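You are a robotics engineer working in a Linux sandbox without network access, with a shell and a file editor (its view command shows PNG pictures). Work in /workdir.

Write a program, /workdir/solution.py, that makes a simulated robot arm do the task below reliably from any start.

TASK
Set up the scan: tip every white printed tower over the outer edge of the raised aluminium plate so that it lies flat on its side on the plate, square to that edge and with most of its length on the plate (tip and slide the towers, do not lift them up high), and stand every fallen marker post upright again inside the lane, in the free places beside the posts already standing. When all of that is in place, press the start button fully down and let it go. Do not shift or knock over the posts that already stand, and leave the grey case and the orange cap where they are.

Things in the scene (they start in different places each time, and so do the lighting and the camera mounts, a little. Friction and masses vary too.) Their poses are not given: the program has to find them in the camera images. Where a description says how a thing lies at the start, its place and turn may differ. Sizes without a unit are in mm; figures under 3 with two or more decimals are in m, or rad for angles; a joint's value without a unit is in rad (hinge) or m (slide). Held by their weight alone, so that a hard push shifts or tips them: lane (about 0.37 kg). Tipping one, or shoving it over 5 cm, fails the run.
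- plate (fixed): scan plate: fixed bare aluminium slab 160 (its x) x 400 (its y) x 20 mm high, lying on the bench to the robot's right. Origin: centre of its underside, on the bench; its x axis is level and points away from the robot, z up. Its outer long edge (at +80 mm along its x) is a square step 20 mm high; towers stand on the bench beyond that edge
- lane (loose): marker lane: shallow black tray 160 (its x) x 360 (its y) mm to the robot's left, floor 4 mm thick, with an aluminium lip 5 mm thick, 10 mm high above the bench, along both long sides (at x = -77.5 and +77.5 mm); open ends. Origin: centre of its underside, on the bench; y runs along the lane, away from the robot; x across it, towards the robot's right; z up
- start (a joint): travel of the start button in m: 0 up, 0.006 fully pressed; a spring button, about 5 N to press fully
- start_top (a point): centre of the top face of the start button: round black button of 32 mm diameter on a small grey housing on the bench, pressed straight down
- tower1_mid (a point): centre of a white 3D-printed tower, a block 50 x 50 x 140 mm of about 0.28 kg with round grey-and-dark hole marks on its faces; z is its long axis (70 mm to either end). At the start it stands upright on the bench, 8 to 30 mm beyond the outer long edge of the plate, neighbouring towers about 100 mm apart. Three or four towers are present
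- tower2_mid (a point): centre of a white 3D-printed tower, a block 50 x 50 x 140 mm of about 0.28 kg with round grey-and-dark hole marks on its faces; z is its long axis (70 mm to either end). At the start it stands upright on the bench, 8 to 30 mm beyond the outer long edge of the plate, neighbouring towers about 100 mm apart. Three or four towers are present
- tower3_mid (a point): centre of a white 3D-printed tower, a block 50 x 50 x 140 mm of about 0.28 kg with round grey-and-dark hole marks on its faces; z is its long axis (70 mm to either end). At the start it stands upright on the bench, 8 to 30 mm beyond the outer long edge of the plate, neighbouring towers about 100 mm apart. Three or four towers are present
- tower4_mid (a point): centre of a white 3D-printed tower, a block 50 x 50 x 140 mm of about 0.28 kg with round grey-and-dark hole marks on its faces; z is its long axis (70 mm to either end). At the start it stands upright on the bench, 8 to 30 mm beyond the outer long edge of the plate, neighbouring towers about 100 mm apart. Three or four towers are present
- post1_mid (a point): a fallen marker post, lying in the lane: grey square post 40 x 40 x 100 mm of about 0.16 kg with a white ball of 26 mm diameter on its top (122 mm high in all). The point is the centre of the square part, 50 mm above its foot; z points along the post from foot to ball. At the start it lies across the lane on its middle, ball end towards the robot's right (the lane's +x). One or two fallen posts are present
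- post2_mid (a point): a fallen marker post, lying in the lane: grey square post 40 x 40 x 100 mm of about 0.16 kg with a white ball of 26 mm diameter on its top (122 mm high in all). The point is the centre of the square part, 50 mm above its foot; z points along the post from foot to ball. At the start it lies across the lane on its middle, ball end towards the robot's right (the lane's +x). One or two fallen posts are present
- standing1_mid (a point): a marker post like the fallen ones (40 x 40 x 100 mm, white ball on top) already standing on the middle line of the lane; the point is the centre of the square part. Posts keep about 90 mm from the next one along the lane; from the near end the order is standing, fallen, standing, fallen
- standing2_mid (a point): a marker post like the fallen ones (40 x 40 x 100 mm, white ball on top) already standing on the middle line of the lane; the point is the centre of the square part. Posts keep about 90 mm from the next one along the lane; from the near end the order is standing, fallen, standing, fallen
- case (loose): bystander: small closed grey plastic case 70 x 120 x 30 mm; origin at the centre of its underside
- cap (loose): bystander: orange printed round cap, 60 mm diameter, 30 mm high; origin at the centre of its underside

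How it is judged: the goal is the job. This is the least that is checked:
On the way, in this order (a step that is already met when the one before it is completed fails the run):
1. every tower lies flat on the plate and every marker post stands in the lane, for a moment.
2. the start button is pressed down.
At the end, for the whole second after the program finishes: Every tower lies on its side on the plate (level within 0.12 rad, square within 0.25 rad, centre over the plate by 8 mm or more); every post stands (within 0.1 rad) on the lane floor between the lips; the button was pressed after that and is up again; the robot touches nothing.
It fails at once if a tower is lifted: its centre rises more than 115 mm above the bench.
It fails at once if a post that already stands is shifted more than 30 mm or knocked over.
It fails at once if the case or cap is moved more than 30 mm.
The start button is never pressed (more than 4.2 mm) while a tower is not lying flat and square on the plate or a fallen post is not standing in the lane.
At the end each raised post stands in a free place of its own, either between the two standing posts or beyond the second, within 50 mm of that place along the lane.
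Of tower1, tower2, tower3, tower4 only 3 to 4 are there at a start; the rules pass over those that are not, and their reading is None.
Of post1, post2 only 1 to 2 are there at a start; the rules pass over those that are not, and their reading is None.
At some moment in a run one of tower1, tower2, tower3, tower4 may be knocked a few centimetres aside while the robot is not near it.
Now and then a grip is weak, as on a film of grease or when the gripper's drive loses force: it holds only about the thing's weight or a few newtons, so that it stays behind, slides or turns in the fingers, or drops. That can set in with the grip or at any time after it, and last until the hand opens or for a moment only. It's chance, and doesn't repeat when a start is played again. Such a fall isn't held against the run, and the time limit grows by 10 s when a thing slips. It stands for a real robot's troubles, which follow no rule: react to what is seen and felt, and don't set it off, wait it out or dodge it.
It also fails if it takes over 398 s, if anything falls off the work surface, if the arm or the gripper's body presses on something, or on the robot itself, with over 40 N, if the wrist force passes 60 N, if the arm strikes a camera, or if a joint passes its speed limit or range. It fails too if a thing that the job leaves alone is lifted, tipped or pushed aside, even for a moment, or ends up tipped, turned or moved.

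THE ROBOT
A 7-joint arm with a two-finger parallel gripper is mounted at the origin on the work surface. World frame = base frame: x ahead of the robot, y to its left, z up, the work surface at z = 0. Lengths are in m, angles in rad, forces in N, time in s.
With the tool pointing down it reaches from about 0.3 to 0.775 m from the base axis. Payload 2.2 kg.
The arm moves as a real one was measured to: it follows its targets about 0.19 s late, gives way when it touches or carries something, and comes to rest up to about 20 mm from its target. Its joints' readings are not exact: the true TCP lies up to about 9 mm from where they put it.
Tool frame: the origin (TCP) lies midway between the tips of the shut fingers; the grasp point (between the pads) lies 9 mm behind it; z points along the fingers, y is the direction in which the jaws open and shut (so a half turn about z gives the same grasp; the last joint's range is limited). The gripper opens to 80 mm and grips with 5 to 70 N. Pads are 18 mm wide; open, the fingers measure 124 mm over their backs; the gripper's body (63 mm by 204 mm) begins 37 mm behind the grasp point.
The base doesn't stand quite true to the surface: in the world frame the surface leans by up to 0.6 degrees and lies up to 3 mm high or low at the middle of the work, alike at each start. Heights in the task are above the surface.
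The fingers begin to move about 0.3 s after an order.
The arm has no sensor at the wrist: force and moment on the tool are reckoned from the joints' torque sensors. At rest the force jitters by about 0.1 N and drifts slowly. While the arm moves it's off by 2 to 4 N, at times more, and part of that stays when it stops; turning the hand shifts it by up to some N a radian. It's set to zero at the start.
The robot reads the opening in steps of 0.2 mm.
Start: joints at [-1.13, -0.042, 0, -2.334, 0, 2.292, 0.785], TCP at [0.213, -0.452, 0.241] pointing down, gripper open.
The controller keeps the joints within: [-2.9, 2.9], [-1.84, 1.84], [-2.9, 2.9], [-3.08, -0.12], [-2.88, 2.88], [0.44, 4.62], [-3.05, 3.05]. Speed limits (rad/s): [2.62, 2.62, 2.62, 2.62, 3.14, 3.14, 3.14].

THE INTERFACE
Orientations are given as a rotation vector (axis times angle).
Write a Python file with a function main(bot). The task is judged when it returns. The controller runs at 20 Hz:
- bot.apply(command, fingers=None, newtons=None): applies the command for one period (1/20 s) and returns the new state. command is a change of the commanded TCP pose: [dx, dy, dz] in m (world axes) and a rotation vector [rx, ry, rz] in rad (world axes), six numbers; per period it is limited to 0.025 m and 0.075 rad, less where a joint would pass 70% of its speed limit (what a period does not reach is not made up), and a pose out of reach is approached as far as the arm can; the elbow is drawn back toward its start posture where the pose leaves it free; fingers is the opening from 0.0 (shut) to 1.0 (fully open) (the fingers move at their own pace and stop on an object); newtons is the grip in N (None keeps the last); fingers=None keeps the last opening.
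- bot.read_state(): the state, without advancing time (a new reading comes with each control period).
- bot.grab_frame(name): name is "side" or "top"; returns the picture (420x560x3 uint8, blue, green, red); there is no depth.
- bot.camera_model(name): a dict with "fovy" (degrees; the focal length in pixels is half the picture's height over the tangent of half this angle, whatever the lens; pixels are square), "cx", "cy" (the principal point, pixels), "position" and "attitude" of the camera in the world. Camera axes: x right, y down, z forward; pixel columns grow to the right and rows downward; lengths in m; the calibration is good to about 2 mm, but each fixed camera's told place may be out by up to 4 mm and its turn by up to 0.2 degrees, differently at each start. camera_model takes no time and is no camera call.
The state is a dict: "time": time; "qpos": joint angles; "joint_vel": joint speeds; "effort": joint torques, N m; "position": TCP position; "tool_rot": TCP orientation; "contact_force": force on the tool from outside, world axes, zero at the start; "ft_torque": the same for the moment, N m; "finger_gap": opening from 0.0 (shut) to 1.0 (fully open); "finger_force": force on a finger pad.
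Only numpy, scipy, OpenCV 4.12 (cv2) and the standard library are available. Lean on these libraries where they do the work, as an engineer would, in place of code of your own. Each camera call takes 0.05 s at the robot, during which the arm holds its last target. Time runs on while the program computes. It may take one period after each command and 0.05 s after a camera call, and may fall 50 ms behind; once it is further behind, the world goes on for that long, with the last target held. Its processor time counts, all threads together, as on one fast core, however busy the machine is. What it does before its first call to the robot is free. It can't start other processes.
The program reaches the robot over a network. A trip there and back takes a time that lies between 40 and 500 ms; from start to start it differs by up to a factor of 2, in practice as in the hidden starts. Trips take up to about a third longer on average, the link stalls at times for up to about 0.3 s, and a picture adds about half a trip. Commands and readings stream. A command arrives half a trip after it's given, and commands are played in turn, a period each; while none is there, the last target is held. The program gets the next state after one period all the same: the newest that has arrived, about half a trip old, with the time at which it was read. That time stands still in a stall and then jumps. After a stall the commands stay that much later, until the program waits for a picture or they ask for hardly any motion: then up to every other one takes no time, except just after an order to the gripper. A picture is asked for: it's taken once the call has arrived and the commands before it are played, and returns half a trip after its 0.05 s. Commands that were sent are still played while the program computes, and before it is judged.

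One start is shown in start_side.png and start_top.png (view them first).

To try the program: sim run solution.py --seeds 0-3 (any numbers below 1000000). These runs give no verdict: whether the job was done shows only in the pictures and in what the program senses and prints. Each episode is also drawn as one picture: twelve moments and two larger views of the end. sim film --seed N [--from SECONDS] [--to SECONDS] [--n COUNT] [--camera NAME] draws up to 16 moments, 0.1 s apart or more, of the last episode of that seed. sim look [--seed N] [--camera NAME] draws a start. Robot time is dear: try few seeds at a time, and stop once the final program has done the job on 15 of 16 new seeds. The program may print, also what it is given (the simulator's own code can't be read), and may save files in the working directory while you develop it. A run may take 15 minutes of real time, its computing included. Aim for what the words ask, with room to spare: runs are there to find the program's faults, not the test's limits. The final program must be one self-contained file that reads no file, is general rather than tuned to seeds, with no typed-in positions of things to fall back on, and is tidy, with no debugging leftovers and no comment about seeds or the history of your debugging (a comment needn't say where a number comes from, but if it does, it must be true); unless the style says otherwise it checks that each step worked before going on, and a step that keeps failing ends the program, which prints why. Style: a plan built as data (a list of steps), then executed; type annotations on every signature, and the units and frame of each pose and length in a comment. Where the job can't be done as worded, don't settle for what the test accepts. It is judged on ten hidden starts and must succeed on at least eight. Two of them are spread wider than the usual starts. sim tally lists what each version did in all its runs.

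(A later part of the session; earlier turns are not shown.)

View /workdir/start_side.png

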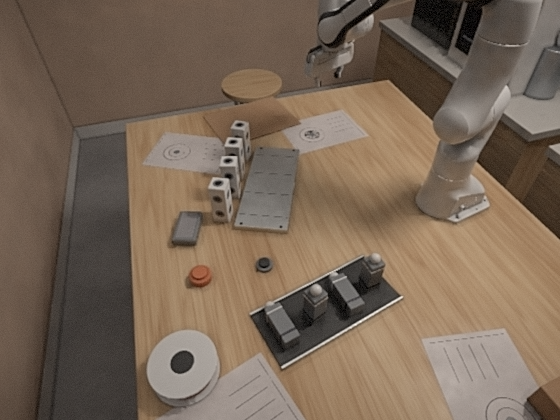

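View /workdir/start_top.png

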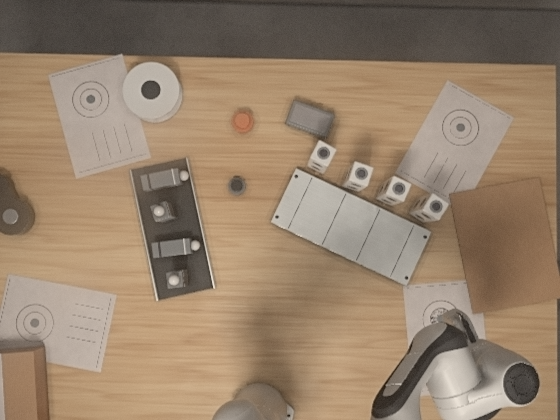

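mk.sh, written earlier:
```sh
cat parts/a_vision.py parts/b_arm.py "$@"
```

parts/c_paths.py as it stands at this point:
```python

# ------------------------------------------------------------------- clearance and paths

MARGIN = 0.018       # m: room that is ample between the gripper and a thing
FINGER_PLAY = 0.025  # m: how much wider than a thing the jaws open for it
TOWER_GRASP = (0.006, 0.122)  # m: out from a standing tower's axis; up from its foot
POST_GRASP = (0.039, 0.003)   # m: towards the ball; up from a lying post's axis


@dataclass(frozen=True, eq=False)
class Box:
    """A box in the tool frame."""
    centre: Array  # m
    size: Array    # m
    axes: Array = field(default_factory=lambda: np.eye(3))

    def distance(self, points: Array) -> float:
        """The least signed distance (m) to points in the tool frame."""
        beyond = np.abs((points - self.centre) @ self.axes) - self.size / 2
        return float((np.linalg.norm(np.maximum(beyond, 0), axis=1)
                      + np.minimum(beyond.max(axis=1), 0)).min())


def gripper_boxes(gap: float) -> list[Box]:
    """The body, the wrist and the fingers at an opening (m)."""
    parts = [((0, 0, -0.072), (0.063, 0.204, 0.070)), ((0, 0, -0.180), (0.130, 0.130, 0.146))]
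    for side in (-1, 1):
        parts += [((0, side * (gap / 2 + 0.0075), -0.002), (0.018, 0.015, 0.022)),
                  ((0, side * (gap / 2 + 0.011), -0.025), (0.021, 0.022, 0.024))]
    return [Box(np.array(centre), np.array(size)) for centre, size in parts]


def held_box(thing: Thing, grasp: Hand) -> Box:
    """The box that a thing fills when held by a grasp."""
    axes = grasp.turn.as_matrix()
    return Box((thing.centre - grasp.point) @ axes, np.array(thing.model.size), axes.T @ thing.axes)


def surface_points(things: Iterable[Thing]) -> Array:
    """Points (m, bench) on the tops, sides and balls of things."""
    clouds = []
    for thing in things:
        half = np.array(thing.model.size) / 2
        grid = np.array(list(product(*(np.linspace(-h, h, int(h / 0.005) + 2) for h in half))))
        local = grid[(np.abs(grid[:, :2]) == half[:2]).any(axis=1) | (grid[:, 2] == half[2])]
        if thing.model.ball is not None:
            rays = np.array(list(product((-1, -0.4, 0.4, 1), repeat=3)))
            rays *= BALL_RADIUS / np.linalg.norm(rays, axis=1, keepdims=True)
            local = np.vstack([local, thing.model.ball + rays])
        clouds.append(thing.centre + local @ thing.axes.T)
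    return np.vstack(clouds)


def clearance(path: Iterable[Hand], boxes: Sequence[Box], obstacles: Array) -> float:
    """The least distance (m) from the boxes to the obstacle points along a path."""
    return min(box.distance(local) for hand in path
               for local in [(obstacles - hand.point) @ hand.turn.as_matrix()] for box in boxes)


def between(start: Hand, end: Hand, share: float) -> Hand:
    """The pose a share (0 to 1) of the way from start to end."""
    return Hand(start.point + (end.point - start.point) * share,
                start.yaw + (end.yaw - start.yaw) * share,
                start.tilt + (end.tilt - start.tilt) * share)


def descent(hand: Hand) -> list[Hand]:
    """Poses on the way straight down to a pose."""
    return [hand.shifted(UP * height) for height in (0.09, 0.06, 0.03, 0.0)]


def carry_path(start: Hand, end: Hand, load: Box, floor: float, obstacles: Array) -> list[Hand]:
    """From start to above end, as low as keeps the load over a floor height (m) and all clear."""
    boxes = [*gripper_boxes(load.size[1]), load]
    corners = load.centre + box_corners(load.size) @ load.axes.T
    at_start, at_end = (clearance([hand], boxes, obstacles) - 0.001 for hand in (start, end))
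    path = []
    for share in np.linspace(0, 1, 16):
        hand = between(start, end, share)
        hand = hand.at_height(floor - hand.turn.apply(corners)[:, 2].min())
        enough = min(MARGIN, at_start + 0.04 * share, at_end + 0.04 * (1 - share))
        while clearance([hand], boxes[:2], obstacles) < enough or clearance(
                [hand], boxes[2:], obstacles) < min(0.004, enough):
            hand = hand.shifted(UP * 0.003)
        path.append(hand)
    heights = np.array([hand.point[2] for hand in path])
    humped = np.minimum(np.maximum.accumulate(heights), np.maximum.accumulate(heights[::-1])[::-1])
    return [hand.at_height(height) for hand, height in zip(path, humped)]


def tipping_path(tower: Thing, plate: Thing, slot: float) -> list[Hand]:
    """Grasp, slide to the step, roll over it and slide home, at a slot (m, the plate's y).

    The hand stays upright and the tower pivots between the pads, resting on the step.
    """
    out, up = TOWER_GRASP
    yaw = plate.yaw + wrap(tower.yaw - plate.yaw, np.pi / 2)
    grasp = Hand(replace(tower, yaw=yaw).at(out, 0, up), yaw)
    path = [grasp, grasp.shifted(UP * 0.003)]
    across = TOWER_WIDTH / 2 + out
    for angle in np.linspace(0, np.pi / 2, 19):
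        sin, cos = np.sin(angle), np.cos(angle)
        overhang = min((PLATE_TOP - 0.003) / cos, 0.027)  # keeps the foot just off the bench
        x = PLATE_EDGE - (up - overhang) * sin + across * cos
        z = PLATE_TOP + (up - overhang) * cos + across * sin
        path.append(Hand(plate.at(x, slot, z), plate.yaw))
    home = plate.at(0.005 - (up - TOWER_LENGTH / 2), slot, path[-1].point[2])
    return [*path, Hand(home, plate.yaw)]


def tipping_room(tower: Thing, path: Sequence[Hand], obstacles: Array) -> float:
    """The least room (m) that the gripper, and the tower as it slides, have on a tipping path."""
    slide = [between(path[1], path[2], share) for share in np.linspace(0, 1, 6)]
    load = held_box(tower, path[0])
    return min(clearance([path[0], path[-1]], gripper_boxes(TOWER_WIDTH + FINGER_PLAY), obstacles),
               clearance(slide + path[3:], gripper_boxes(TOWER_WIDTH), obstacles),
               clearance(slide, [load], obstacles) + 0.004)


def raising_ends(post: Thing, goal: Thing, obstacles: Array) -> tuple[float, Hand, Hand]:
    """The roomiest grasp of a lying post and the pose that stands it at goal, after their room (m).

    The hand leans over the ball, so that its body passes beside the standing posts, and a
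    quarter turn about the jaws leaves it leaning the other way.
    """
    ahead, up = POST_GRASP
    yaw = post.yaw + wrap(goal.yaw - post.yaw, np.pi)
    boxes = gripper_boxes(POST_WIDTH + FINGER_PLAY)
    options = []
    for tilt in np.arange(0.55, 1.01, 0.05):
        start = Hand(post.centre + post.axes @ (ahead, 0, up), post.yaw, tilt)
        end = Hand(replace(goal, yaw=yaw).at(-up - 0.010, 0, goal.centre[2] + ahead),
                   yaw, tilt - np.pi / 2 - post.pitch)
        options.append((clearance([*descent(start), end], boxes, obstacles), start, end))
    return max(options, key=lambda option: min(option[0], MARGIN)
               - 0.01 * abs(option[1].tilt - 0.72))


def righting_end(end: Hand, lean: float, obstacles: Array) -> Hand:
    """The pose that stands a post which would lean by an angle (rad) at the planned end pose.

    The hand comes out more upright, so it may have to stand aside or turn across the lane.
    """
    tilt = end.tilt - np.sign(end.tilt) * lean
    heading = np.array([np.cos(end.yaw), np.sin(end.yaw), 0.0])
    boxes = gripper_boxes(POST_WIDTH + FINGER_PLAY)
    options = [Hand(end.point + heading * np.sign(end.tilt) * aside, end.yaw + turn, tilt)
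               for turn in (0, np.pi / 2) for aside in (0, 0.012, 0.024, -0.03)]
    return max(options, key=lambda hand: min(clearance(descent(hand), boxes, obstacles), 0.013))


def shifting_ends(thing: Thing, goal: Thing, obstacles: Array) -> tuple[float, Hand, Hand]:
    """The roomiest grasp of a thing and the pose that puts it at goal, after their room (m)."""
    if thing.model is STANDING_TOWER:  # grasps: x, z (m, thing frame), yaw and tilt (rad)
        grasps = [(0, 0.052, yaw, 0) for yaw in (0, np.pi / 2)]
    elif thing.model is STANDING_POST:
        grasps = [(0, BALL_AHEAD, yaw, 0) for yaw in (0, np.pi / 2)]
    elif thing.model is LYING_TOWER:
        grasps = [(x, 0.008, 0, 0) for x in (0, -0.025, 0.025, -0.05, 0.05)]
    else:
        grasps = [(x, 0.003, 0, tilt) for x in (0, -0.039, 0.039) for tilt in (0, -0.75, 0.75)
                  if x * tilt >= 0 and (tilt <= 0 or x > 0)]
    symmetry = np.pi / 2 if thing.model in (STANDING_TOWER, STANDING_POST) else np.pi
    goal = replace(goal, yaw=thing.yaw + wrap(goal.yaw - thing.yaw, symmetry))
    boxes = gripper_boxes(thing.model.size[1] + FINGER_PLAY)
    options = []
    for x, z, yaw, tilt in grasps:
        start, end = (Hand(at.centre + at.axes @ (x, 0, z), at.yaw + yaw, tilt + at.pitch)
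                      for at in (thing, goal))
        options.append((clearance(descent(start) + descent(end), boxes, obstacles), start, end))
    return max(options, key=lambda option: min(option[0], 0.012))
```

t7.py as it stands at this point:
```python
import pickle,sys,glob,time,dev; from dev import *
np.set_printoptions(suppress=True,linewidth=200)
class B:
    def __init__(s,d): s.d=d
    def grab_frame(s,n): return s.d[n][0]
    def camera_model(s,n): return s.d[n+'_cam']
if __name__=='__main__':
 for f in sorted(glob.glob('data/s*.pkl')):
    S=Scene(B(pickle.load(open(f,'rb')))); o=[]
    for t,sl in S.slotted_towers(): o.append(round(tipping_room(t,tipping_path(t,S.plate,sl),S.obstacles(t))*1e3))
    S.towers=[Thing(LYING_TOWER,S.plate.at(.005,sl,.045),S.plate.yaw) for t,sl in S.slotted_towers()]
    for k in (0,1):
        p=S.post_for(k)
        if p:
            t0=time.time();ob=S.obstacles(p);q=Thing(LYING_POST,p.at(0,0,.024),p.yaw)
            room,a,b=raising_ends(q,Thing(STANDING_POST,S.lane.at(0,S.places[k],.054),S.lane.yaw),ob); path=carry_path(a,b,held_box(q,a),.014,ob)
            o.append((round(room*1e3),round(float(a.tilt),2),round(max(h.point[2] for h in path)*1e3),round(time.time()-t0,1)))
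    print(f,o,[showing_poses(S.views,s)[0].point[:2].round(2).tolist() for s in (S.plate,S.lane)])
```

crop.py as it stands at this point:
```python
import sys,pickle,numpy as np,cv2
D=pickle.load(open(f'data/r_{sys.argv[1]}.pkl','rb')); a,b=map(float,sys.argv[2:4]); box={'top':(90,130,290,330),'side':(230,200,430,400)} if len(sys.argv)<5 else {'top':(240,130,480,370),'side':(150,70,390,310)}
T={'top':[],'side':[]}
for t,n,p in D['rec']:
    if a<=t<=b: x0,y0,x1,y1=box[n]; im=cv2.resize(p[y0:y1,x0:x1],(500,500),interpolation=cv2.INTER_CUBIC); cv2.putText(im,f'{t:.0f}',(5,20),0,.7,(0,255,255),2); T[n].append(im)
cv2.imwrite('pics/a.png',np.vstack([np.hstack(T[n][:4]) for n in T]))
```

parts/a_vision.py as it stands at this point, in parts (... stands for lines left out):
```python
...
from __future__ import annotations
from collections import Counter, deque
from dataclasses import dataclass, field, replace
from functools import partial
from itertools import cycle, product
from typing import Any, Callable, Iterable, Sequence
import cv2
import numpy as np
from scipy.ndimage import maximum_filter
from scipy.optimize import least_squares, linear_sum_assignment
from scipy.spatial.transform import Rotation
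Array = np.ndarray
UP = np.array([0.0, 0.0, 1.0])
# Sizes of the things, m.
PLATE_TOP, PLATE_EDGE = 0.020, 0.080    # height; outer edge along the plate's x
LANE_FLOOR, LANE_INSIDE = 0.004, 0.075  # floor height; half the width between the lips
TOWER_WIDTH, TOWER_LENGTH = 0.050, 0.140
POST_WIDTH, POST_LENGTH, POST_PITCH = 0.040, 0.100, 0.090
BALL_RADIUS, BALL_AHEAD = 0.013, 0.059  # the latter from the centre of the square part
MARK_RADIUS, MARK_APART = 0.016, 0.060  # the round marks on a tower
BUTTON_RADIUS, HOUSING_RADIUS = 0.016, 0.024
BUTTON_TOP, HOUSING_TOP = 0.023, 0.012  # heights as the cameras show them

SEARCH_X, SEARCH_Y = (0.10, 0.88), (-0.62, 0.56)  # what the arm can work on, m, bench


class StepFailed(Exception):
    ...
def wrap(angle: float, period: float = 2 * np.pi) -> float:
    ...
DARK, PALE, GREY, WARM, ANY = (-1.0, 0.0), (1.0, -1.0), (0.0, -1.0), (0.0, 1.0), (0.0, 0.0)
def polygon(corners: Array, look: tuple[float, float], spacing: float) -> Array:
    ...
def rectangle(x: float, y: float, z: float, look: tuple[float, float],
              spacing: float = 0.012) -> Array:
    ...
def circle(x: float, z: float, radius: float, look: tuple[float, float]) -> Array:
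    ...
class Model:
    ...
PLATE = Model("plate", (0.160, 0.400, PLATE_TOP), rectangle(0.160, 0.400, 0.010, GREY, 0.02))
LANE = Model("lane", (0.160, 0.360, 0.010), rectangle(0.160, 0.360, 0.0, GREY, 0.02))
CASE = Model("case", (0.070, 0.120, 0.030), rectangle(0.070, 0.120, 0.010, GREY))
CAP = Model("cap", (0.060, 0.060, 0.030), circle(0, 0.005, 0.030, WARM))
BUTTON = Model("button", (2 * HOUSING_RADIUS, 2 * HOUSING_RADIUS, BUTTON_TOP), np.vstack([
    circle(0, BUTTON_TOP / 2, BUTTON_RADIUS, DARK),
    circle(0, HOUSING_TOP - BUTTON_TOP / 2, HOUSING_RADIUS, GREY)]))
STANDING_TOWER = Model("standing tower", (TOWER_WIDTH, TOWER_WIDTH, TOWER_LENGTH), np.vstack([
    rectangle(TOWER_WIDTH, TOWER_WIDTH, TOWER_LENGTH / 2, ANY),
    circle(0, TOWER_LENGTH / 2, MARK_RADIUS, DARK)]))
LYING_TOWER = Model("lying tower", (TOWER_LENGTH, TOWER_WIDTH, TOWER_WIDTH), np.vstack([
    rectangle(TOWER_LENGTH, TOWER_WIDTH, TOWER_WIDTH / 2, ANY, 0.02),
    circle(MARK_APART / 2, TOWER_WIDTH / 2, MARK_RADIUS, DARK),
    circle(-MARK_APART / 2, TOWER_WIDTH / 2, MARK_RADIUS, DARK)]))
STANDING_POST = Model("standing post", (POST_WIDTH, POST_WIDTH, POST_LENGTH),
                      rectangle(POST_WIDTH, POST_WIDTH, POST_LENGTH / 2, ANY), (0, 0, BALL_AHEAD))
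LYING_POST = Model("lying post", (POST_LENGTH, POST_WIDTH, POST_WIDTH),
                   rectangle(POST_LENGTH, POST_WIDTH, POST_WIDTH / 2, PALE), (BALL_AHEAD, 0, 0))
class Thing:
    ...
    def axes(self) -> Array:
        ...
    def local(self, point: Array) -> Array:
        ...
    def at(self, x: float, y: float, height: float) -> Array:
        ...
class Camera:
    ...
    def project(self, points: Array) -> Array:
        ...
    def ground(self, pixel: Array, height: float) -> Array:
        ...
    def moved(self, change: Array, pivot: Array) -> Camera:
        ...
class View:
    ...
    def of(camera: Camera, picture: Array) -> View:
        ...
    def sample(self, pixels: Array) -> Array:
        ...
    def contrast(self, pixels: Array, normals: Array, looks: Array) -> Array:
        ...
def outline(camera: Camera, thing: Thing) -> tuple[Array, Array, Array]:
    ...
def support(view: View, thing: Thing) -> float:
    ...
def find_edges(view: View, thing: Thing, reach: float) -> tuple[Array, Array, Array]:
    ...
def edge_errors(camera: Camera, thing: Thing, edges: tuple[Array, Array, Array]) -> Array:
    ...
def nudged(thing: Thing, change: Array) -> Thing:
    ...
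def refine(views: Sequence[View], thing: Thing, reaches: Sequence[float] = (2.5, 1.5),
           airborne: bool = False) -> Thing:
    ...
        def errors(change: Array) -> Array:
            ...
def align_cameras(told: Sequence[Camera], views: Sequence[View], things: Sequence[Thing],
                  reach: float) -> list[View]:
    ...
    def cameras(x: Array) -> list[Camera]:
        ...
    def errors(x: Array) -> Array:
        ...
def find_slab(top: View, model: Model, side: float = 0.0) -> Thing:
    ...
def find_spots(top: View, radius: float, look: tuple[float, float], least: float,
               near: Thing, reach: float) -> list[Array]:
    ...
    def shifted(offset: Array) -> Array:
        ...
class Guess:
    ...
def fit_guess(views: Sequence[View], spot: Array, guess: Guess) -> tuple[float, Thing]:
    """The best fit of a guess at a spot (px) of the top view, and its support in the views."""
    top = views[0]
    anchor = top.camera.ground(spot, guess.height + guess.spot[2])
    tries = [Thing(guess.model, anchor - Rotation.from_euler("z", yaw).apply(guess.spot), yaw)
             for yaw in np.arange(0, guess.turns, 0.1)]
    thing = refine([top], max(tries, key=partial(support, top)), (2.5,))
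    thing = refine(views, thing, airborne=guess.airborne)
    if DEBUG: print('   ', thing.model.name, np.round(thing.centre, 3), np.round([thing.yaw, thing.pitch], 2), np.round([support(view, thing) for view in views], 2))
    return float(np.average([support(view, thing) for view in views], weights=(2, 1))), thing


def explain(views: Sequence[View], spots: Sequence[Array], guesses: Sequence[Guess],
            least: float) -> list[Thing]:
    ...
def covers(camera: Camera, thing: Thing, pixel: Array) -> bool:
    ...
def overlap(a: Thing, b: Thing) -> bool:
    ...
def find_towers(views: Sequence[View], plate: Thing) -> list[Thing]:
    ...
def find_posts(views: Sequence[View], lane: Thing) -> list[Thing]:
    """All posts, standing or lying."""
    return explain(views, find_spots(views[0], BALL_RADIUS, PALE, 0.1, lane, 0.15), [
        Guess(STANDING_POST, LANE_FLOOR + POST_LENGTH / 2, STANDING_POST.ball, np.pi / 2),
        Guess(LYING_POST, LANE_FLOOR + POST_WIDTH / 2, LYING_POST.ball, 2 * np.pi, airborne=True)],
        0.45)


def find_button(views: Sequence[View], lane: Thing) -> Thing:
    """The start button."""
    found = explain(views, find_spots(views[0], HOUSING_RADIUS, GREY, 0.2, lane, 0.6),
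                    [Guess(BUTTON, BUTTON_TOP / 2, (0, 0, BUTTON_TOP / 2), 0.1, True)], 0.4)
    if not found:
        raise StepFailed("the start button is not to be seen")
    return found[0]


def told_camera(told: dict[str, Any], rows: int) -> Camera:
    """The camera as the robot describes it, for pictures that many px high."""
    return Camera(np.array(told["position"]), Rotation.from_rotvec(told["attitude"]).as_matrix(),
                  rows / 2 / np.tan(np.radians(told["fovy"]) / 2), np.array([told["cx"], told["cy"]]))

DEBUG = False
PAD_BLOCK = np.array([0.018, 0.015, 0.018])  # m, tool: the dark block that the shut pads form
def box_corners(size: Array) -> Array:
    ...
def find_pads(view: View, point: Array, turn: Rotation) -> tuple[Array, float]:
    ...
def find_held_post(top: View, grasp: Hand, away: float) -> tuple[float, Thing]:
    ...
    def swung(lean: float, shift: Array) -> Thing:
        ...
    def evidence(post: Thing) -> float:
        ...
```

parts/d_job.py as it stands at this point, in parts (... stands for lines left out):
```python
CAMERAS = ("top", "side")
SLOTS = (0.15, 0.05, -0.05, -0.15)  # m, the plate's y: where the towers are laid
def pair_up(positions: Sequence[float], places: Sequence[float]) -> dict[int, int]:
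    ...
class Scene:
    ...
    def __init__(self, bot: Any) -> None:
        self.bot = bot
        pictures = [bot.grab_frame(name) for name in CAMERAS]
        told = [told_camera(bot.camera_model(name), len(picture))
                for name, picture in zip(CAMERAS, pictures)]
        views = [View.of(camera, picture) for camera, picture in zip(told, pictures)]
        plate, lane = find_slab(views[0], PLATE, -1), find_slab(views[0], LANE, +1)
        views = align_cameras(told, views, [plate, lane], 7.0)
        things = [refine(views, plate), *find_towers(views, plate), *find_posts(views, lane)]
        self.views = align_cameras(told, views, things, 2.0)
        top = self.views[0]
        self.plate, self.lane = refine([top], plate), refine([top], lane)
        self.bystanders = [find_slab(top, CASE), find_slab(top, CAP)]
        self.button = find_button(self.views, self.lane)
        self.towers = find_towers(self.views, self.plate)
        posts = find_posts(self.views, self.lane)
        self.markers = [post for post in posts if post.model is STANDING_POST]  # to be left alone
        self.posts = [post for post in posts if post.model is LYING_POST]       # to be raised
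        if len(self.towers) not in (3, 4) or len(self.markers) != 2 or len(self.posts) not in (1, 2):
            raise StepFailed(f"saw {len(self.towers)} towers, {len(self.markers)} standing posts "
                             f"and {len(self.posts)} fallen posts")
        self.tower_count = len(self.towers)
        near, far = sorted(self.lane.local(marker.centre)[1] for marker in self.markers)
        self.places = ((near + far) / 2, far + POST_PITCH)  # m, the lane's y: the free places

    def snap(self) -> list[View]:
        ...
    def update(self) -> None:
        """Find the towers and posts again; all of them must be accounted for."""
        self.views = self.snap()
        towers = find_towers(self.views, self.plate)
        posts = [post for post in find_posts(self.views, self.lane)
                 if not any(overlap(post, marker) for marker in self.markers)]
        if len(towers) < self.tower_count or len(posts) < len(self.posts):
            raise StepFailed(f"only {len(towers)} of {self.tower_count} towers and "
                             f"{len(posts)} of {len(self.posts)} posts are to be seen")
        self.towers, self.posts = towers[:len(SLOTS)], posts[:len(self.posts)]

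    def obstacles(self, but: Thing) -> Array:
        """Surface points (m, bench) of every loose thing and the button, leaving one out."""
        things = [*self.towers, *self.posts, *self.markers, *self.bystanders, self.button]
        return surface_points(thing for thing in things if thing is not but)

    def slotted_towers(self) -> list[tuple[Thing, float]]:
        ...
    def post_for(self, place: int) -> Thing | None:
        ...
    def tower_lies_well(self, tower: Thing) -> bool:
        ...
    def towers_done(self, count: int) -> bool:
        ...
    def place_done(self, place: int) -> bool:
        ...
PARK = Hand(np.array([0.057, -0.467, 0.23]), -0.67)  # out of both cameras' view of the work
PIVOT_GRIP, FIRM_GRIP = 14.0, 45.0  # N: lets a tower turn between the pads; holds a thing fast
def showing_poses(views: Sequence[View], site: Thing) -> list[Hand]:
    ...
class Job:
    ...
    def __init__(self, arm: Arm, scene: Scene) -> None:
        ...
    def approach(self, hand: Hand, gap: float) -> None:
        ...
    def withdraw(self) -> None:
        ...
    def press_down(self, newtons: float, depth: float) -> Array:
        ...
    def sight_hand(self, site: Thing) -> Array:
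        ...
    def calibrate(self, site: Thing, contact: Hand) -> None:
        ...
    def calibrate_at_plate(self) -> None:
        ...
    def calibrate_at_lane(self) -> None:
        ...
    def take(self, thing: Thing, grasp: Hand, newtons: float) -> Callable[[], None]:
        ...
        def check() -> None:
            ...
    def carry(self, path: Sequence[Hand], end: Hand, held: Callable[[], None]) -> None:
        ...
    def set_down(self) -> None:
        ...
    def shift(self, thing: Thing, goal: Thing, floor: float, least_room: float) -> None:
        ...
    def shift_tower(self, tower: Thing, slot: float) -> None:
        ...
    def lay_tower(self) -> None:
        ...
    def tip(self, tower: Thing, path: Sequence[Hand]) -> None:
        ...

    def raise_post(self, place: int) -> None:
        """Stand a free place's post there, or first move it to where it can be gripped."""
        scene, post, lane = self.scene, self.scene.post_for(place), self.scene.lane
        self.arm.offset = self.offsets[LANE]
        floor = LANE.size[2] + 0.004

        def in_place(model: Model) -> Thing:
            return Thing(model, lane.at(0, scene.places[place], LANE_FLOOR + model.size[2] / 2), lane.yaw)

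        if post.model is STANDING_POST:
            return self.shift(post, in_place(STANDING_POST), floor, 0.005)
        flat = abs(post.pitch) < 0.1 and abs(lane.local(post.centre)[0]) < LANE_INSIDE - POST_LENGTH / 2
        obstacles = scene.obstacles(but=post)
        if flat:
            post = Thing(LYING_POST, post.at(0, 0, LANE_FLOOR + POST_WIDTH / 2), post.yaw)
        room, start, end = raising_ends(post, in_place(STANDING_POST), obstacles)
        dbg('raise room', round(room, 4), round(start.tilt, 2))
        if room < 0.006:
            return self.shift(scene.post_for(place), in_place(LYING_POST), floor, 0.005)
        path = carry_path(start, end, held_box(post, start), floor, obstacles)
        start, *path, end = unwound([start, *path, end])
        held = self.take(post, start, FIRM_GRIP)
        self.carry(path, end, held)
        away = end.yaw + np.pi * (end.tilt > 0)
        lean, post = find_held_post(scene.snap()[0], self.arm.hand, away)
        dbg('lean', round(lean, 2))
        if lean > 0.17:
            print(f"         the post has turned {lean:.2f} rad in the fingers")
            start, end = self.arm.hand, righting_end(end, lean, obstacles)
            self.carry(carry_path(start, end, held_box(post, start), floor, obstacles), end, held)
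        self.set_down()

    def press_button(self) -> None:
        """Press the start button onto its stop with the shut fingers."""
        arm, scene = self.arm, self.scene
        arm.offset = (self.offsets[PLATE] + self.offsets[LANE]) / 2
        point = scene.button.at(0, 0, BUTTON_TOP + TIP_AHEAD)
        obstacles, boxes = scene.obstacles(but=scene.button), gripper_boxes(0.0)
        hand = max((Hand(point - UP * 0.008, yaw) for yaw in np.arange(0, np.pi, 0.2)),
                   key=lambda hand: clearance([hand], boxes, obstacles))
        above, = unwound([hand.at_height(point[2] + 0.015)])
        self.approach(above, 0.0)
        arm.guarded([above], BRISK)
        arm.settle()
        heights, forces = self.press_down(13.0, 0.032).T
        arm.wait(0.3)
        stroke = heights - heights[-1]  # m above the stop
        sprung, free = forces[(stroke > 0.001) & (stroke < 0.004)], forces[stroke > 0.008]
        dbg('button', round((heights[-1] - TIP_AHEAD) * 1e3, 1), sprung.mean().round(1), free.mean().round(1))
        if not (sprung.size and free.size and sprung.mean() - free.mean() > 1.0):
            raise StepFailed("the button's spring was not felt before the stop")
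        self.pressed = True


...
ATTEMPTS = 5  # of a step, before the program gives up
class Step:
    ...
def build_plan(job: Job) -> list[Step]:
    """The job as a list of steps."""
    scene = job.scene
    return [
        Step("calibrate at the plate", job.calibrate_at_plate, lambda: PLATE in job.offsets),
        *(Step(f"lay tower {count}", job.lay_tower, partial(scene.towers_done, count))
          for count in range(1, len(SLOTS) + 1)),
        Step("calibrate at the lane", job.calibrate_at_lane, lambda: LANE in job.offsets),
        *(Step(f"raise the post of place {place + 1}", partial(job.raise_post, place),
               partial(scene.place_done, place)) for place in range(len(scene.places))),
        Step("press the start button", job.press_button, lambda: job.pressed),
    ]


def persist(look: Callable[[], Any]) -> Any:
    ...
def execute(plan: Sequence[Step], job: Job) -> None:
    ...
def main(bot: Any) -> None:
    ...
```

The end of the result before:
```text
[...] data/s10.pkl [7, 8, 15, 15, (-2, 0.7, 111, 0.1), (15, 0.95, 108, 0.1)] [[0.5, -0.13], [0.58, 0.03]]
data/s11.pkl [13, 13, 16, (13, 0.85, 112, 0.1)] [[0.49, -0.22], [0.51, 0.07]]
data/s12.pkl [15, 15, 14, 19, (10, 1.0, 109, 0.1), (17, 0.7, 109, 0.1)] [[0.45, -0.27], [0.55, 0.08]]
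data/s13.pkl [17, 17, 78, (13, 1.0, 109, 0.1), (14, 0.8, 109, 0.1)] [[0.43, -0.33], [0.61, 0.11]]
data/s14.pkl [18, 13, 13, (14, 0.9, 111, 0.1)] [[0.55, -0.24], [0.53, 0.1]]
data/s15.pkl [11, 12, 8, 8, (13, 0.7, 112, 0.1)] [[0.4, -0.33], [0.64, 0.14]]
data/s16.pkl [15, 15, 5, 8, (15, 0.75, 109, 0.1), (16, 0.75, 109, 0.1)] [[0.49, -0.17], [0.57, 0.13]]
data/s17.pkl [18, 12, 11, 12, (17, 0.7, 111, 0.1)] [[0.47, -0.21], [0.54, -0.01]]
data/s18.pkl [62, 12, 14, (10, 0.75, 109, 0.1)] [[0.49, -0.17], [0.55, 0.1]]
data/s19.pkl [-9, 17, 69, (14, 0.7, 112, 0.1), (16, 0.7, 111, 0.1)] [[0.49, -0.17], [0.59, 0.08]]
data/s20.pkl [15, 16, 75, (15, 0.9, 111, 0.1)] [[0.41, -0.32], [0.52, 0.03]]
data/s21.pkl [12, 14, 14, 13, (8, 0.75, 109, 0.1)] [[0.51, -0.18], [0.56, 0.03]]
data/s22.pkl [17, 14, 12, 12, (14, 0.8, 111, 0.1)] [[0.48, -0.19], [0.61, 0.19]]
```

```bash
cd /workdir; cat > t8.py <<'E'
from t7 import *
for n in (1,8,9,10,12,18,21):
    S=Scene(B(pickle.load(open(f'data/s{n:02d}.pkl','rb'))))
    S.towers=[Thing(LYING_TOWER,S.plate.at(.005,sl,.045),S.plate.yaw) for t,sl in S.slotted_towers()]
    p=S.post_for(0) or S.post_for(1);q=Thing(LYING_POST,p.at(0,0,.024),p.yaw); print(n,S.lane.local(p.centre).round(3),round(p.yaw-S.lane.yaw,2))
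    for tilt in (.6,.7,.8,.9,1.):
        h=Hand(q.centre+q.axes@(.039,0,.003),q.yaw,tilt)
        print('  ',tilt,{k:[round(clearance(descent(h),[b],surface_points(v))*1e3) for b in gripper_boxes(.065)] for k,v in dict(tw=S.towers,mk=S.markers,by=S.bystanders+[S.button]).items()})
E
python3 t8.py
```

```text
1 [-0.008 -0.057  0.02 ] 6.17
   0.6 {'tw': [51, 18, 116, 101, 125, 111], 'mk': [3, 41, 37, 33, 10, 8], 'by': [128, 151, 192, 182, 261, 258]}
   0.7 {'tw': [41, 6, 115, 99, 124, 109], 'mk': [7, 49, 37, 34, 10, 9], 'by': [124, 147, 192, 180, 260, 256]}
   0.8 {'tw': [32, -6, 115, 97, 124, 107], 'mk': [12, 58, 37, 34, 10, 11], 'by': [120, 143, 191, 179, 260, 255]}
   0.9 {'tw': [26, -18, 115, 95, 124, 106], 'mk': [17, 66, 37, 35, 10, 12], 'by': [116, 140, 191, 177, 260, 254]}
   1.0 {'tw': [23, -29, 115, 94, 124, 105], 'mk': [22, 72, 37, 36, 10, 14], 'by': [112, 136, 191, 176, 260, 253]}
8 [-0.002 -0.043  0.018] 6.17
   0.6 {'tw': [53, 20, 130, 117, 118, 103], 'mk': [0, 40, 32, 36, 16, 10], 'by': [137, 174, 196, 188, 274, 273]}
   0.7 {'tw': [43, 8, 130, 115, 117, 101], 'mk': [3, 47, 32, 37, 16, 11], 'by': [136, 170, 195, 187, 273, 272]}
   0.8 {'tw': [35, -4, 130, 113, 117, 99], 'mk': [8, 56, 32, 39, 16, 11], 'by': [135, 168, 195, 186, 273, 271]}
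   0.9 {'tw': [29, -17, 129, 112, 117, 97], 'mk': [13, 63, 32, 40, 16, 12], 'by': [134, 165, 195, 185, 273, 271]}
   1.0 {'tw': [25, -27, 129, 111, 117, 96], 'mk': [18, 69, 32, 42, 16, 14], 'by': [131, 164, 195, 185, 273, 270]}
9 [-0.008 -0.05   0.019] 6.21
   0.6 {'tw': [107, 68, 202, 190, 177, 161], 'mk': [-7, 40, 25, 25, 24, 17], 'by': [110, 90, 164, 151, 208, 199]}
   0.7 {'tw': [99, 53, 202, 188, 176, 159], 'mk': [-3, 46, 25, 26, 24, 17], 'by': [100, 80, 163, 148, 207, 197]}
   0.8 {'tw': [92, 37, 202, 186, 176, 157], 'mk': [1, 52, 25, 27, 24, 17], 'by': [90, 71, 163, 145, 207, 195]}
   0.9 {'tw': [87, 20, 202, 185, 176, 155], 'mk': [5, 57, 25, 28, 24, 17], 'by': [80, 62, 163, 143, 207, 194]}
   1.0 {'tw': [83, 4, 202, 184, 176, 154], 'mk': [9, 64, 25, 30, 24, 17], 'by': [71, 53, 163, 142, 206, 193]}
10 [-0.007 -0.04   0.02 ] 6.34
   0.6 {'tw': [32, 9, 128, 117, 92, 77], 'mk': [-4, 41, 21, 14, 24, 22], 'by': [68, 64, 112, 100, 162, 156]}
   0.7 {'tw': [22, -2, 127, 116, 92, 75], 'mk': [-1, 47, 21, 14, 23, 24], 'by': [62, 53, 111, 97, 161, 154]}
   0.8 {'tw': [12, -10, 127, 115, 91, 73], 'mk': [3, 54, 21, 14, 24, 25], 'by': [55, 42, 111, 94, 161, 152]}
   0.9 {'tw': [4, -17, 127, 114, 91, 71], 'mk': [7, 61, 21, 15, 24, 26], 'by': [46, 31, 110, 92, 161, 151]}
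   1.0 {'tw': [2, -26, 127, 113, 91, 70], 'mk': [12, 67, 21, 15, 24, 27], 'by': [37, 23, 110, 90, 161, 149]}
12 [-0.008 -0.035  0.018] 6.31
   0.6 {'tw': [235, 174, 311, 297, 305, 290], 'mk': [-2, 38, 13, 7, 30, 26], 'by': [147, 117, 202, 188, 234, 223]}
   0.7 {'tw': [227, 152, 311, 295, 304, 287], 'mk': [2, 45, 13, 7, 30, 27], 'by': [137, 105, 201, 186, 233, 221]}
   0.8 {'tw': [221, 127, 311, 293, 304, 285], 'mk': [6, 53, 13, 7, 30, 28], 'by': [127, 92, 201, 183, 233, 219]}
   0.9 {'tw': [216, 103, 310, 291, 304, 284], 'mk': [11, 60, 13, 8, 30, 29], 'by': [118, 78, 201, 181, 233, 217]}
   1.0 {'tw': [212, 81, 310, 290, 304, 283], 'mk': [16, 67, 13, 10, 30, 30], 'by': [111, 63, 201, 179, 233, 216]}
18 [-0.008  0.133  0.017] 6.27
   0.6 {'tw': [126, 121, 266, 256, 213, 197], 'mk': [5, 43, 90, 91, 10, 12], 'by': [84, 56, 128, 115, 160, 151]}
   0.7 {'tw': [119, 109, 265, 255, 212, 195], 'mk': [9, 52, 90, 91, 10, 13], 'by': [75, 43, 128, 112, 160, 148]}
   0.8 {'tw': [113, 96, 265, 253, 212, 193], 'mk': [14, 60, 90, 92, 10, 15], 'by': [65, 32, 127, 109, 160, 147]}
   0.9 {'tw': [109, 79, 265, 252, 212, 192], 'mk': [19, 68, 90, 92, 10, 16], 'by': [54, 21, 127, 107, 160, 145]}
   1.0 {'tw': [106, 60, 265, 251, 212, 191], 'mk': [24, 76, 90, 92, 10, 18], 'by': [45, 9, 127, 106, 160, 144]}
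21 [-0.006 -0.056  0.021] 6.23
   0.6 {'tw': [29, 21, 104, 87, 158, 148], 'mk': [3, 43, 30, 25, 19, 13], 'by': [135, 168, 196, 187, 272, 270]}
   0.7 {'tw': [20, 12, 103, 85, 158, 147], 'mk': [7, 51, 30, 26, 18, 14], 'by': [134, 164, 196, 186, 272, 269]}
   0.8 {'tw': [10, 3, 103, 84, 158, 145], 'mk': [12, 59, 30, 27, 19, 15], 'by': [132, 160, 196, 185, 272, 268]}
   0.9 {'tw': [1, 2, 103, 82, 158, 144], 'mk': [17, 65, 30, 28, 18, 16], 'by': [130, 157, 196, 184, 272, 268]}
   1.0 {'tw': [0, -6, 103, 81, 158, 143], 'mk': [22, 72, 30, 29, 19, 17], 'by': [128, 156, 196, 183, 271, 267]}
```

```bash
cd /workdir; python3 - <<'E'
s=open('parts/c_paths.py').read()
s=s.replace('''    parts = [((0, 0, -0.072), (0.063, 0.204, 0.070)), ((0, 0, -0.180), (0.130, 0.130, 0.146))]''','''    parts = [((0, 0, -0.072), (0.063, 0.204, 0.070)), ((0, 0, -0.135), (0.092, 0.190, 0.060)),
             ((0, 0, -0.235), (0.130, 0.280, 0.140))]''').replace("boxes[:2]","boxes[:3]").replace("boxes[2:]","boxes[3:]")
s=s.replace("POST_GRASP = (0.039, 0.003)","POST_GRASP = (0.041, 0.005)").replace("np.arange(0.55, 1.01, 0.05)","np.arange(0.65, 1.01, 0.05)").replace("abs(option[1].tilt - 0.72)","abs(option[1].tilt - 0.75)")
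open('parts/c_paths.py','w').write(s)
E
sh mk.sh parts/c_paths.py parts/d_job.py parts/z_dbg.py > dev.py
cat > t8.py <<'E'
from t7 import *
T=[];U=[]
for f in sorted(glob.glob('data/s*.pkl')):
    d=pickle.load(open(f,'rb'));S=Scene(B(d)); o=[]
    for lying in (0,1):
        if lying: S.towers=[Thing(LYING_TOWER,S.plate.at(.005,sl,.045),S.plate.yaw) for t,sl in S.slotted_towers()]
        for k in (0,1):
            p=S.post_for(k)
            if p:
                room,a,b=raising_ends(Thing(LYING_POST,p.at(0,0,.024),p.yaw),Thing(STANDING_POST,S.lane.at(0,S.places[k],.054),S.lane.yaw),S.obstacles(p)); o.append(f'{room*1e3:.0f}@{a.tilt:.2f}')
        o.append('|')
    sp=[s for s in find_spots(S.views[0],HOUSING_RADIUS,GREY,.2,S.lane,.6)]
    F=[fit_guess(S.views,s,Guess(BUTTON,BUTTON_TOP/2,(0,0,BUTTON_TOP/2),.1,True)) for s in sp]
    print(f[5:8],*o,[(round(a,2),round(float(b.centre[2])*1e3)) for a,b in F])
    c=min((b for a,b in F),key=lambda b:np.linalg.norm(b.centre[:2]-[.66,.04]))
    for v,n,L in zip(S.views,CAMERAS,(T,U)):
        u=v.camera.project(c.centre).astype(int); im=cv2.resize(d[n][0][u[1]-15:u[1]+15,u[0]-15:u[0]+15],None,fx=6,fy=6,interpolation=cv2.INTER_CUBIC)
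        for p in outline(v.camera,replace(c,centre=c.at(0,0,BUTTON_TOP/2),pitch=0))[0]: cv2.circle(im,tuple(np.round((p-u+15.5)*6-.5).astype(int)),1,(0,0,255),-1)
        L.append(im)
cv2.imwrite('pics/a.png',np.vstack([np.hstack(x) for x in (T[:9],U[:9],T[9:],U[9:])]))
E
python3 t8.py
```

View /workdir/pics/a.png

```text
s00 15@0.75 | 15@0.75 | [(0.7, 6), (0.37, 6), (0.48, 1)]
s01 10@0.75 12@0.75 | 10@0.75 16@0.85 | [(0.46, 15), (0.64, 7), (0.47, 5), (0.46, 7)]
s07 14@0.65 | 14@0.65 | [(0.38, 11), (0.74, 6)]
s08 8@0.75 14@0.65 | 10@0.80 14@0.65 | [(0.68, 6), (0.37, 4), (0.3, 20)]
s09 11@1.00 14@0.85 | 9@0.95 14@0.85 | [(0.37, 1), (0.72, 7)]
s10 7@0.85 14@0.85 | 2@0.75 16@0.95 | [(0.44, 8), (0.66, 7), (0.36, 12)]
s11 16@0.85 | 16@0.85 | [(0.48, 6), (0.48, 3)]
s12 11@1.00 18@0.75 | 11@1.00 18@0.75 | [(0.48, 6), (0.44, -1), (0.56, 9)]
s13 14@0.95 15@0.75 | 14@0.95 15@0.75 | [(0.59, 7)]
s14 16@0.90 | 16@0.90 | [(0.72, 6), (0.53, 6)]
s15 13@0.75 | 13@0.75 | [(0.56, 7)]
s16 16@0.75 17@0.75 | 16@0.75 17@0.75 | [(0.51, 26), (0.61, 9)]
s17 17@0.75 | 17@0.75 | [(0.61, 6)]
s18 11@0.75 | 11@0.75 | [(0.77, 7), (0.38, 7), (0.49, 3)]
s19 14@0.75 16@0.75 | 14@0.75 16@0.75 | [(0.44, 7), (0.5, 9), (0.44, 10)]
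s20 15@0.85 | 15@0.85 | [(0.58, 7)]
s21 16@0.85 | 9@0.70 | [(0.62, 8)]
s22 15@0.80 | 15@0.80 | [(0.45, 9), (0.37, 5), (0.59, 9)]
```

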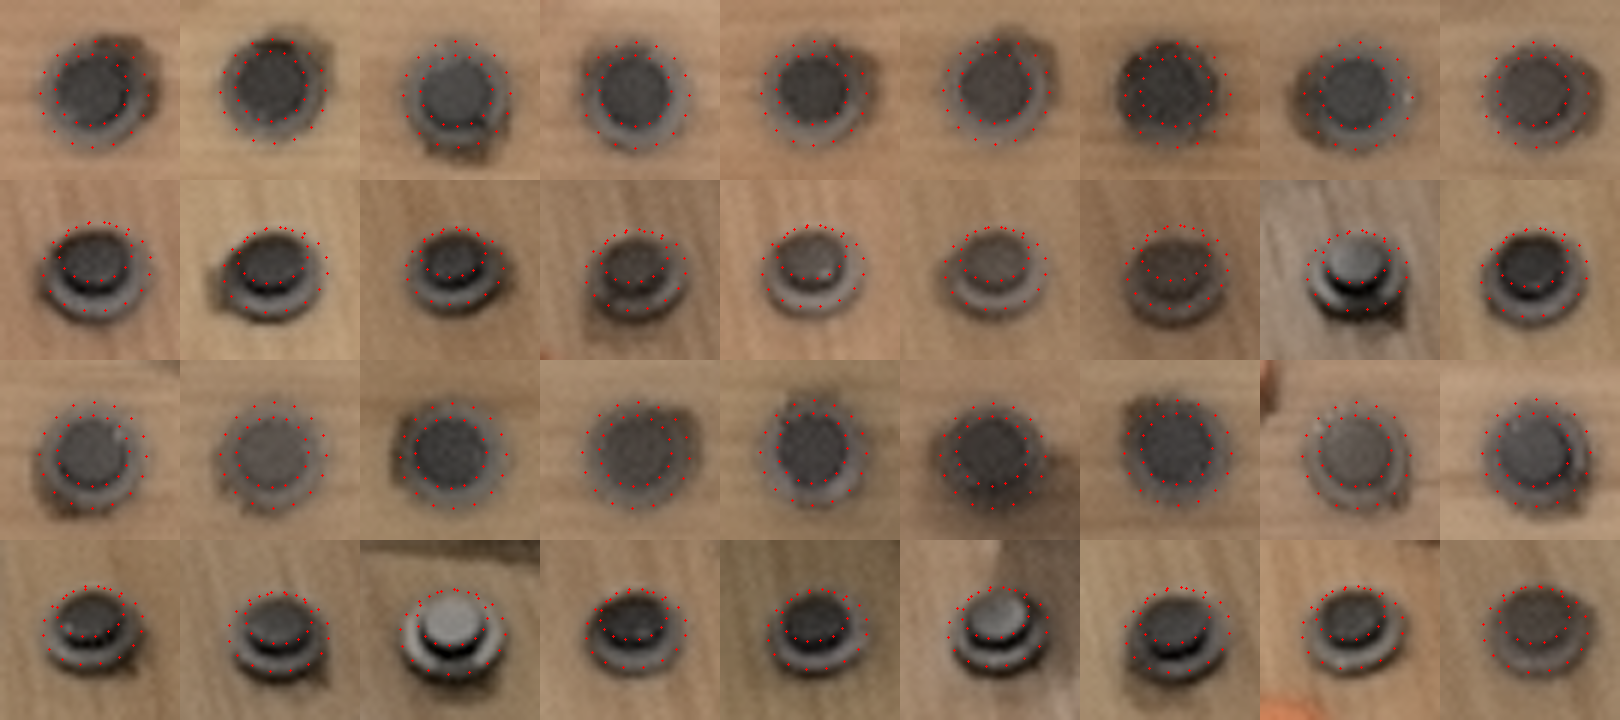

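```bash
cd /workdir; python3 - <<'E'
s=open('parts/a_vision.py').read()
a=s.index("def find_button"); b=s.index("def told_camera")
s=s[:a]+'''def find_button(top: View, lane: Thing, others: Sequence[Thing]) -> Thing | None:
    """The start button: the roundest grey spot that is none of the other things."""
    fits = [refine([top], Thing(BUTTON, top.camera.ground(spot, BUTTON_TOP / 2)))
            for spot in find_spots(top, HOUSING_RADIUS, GREY, 0.15, lane, 0.6)
            if not any(covers(top.camera, other, spot) for other in others)]
    if DEBUG: print([round(support(top, f), 2) for f in fits])
    return max((fit for fit in fits if support(top, fit) > 0.35),
               key=partial(support, top), default=None)


'''+s[b:]
s=s.replace("BUTTON_RADIUS, HOUSING_RADIUS = 0.016, 0.024","BUTTON_RADIUS, HOUSING_RADIUS = 0.016, 0.023")
s=s.replace("    if DEBUG: print('   ', thing.model.name","    if DEBUG > 1: print('   ', thing.model.name")
open('parts/a_vision.py','w').write(s)
s=open('parts/c_paths.py').read()
s=s.replace('''        grasps = [(x, 0.003, 0, tilt) for x in (0, -0.039, 0.039) for tilt in (0, -0.75, 0.75)
                  if x * tilt >= 0 and (tilt <= 0 or x > 0)]''','''        ahead, up = POST_GRASP
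        grasps = [(-0.015, up, 0, 0)] + [(side * ahead, up, 0, side * tilt)
                                         for tilt in (0.7, 0.9) for side in (1, -1)]''')
open('parts/c_paths.py','w').write(s)
s=open('parts/d_job.py').read()
s=s.replace("        self.button = find_button(self.views, self.lane)\n","")
s=s.replace("        self.tower_count = len(self.towers)\n","        self.tower_count = len(self.towers)\n        self.button = find_button(top, self.lane, self.things())\n")
s=s.replace('''posts[:len(self.posts)]
''','''posts[:len(self.posts)]
        self.button = find_button(self.views[0], self.lane, self.things()) or self.button

    def things(self) -> list[Thing]:
        """Every loose thing that the arm might touch."""
        return [*self.towers, *self.posts, *self.markers, *self.bystanders]
''')
s=s.replace('''        things = [*self.towers, *self.posts, *self.markers, *self.bystanders, self.button]
        return surface_points(thing for thing in things if thing is not but)''','''        return surface_points(thing for thing in [*self.things(), self.button]
                              if thing not in (but, None))''')
s=s.replace('''        arm.offset = (self.offsets[PLATE]''','''        if scene.button is None:
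            raise StepFailed("the start button is not to be seen")
        arm.offset = (self.offsets[PLATE]''')
s=s.replace('''        def in_place(model: Model) -> Thing:
            return Thing(model, lane.at(0, scene''','''        def in_place(model: Model, x: float = 0.0) -> Thing:
            return Thing(model, lane.at(x, scene''').replace("in_place(LYING_POST), floor, 0.005)","in_place(LYING_POST, ballward), floor, 0.005)").replace('''        if room < 0.006:
''','''        if room < 0.006:
            ballward = 0.010 * np.sign(np.cos(post.yaw - lane.yaw))
''')
a=s.index('        Step("calibrate at the plate"'); b=s.index('        Step("calibrate at the lane"'); c=s.index('        Step("press the')
s=s[:a]+s[b:c]+s[a:b]+s[c:]
open('parts/d_job.py','w').write(s)
E
cat > parts/y_lean.py <<'E'
_re=raising_ends; FAKE=[0.35,0.6]
def raising_ends(*a):
    room,s,e=_re(*a)
    if FAKE: f=FAKE.pop(0); print('FAKE',f); e=replace(e,tilt=e.tilt-f*.999) if e.tilt-f>-1.35 else replace(e,tilt=-1.35); print(e.tilt-s.tilt+1.571)
    return room,s,e
_bp=build_plan
def build_plan(job): return _bp(job)[:3]
E
sh mk.sh parts/c_paths.py parts/d_job.py parts/z_dbg.py > dev.py; python3 - <<'E'
from t7 import *
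dev.DEBUG=1
for f in sorted(glob.glob('data/s*.pkl')): print(f[5:8],Scene(B(pickle.load(open(f,'rb')))).button.centre.round(3),end=' ')
E
sh mk.sh parts/c_paths.py parts/d_job.py parts/z_dbg.py parts/y_lean.py > dev2.py; sim run dev2.py --seeds 13
```

```text
[0.71]
s00 [0.676 0.092 0.012] [0.62]
s01 [0.71  0.057 0.012] [0.71]
s07 [ 0.617 -0.044  0.012] [0.76]
s08 [0.696 0.004 0.012] [0.77]
s09 [0.696 0.041 0.012] [0.71]
s10 [0.668 0.057 0.012] [0.57]
s11 [0.644 0.057 0.012] [0.68]
s12 [0.603 0.031 0.012] [0.58]
s13 [0.708 0.086 0.012] [0.72]
s14 [ 0.703 -0.034  0.012] [0.56]
s15 [0.582 0.032 0.012] [0.76]
s16 [0.585 0.066 0.012] [0.55]
s17 [ 0.682 -0.038  0.012] [0.75]
s18 [0.71  0.002 0.012] [0.5]
s19 [ 0.704 -0.027  0.012] [0.62]
s20 [0.688 0.038 0.012] [0.54]
s21 [0.701 0.023 0.012] [0.61]
s22 [0.593 0.088 0.012] seed 13: ran (110.77 s, 6.46 s of it while the program computed)
  peaks (forces smoothed over 0.04 s; joint_speed as a share of its limit): {'wrist_N': 8.39, 'joint_speed': 0.44}
  printed:
      1.6 s: calibrate at the lane
          . offset [0.61 0.11 0.23] [-2.2 -0.7  5.6] [0.54 0.6 ] 0.15 [-0.6  0.4  0.5 -2.   1.3  2.1  1.6]
          . touch 3.3
          = s(127,156,70 y0.03 8/7) s(119,55,70 y0.01 8/8) s(117,-149,70 y0.02 8/7) | l(-0,130,21 y-0.00 8/6) l(2,-46,22 y0.12 8/7)
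     27.2 s: raise the post of place 1
    FAKE 0.35
    -0.3494463267948966
          . raise room 0.0135 0.95
          . at grasp [-0.5 -0.2 -1.3 -3.6  3.7  1.6] [ 5.2 -2.1 -3.5] [-0.17  0.67  0.34 -2.09  0.97  2.22 -1.79]
          . gripped 39.5 44.9 [ 5.7 -2.3 -1.6]
          . lean 0.25
             the post has turned 0.25 rad in the fingers
          . set down -0.0 [  3.   1.  -7. -10.  -8.  -4.] [ 1.   0.5 -0.3 -2.  -0.5  2.1  0.1]
          = s(127,156,70 y0.04 8/7) s(119,55,70 y0.01 8/7) s(117,-95,70 y0.34 8/8) | l(-0,130,20 y-0.00 8/7) s(0,-59,54 y-0.03 7/8)
     67.2 s: raise the post of place 2
    FAKE 0.6
    -0.5290000000000001
          . raise room 0.015 0.75
          . at grasp [-0.8 -0.1 -1.  -1.5  2.5 -2.7] [ 4.5 -1.4 -0.4] [-0.11  0.96  0.41 -1.54  0.59  2.32 -1.28]
          . gripped 39.5 45.0 [ 3.9 -2.  -0.4]
          . lean 0.4
             the post has turned 0.40 rad in the fingers
          . set down 1.9 [-1.  0.  2. -2.  1. -3.] [ 0.9  1.1 -0.5 -1.  -0.4  1.7 -0.2]
          = s(127,156,70 y0.03 8/7) s(119,55,70 y0.01 8/7) s(117,-95,70 y0.33 8/8) | s(0,-60,54 y-0.03 7/8) s(6,128,54 y-0.77 6/7)
    108.2 s: done
    key 447438
seed 13 drawn, picture: /workdir/pics/film_25_13.png
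1 run
```

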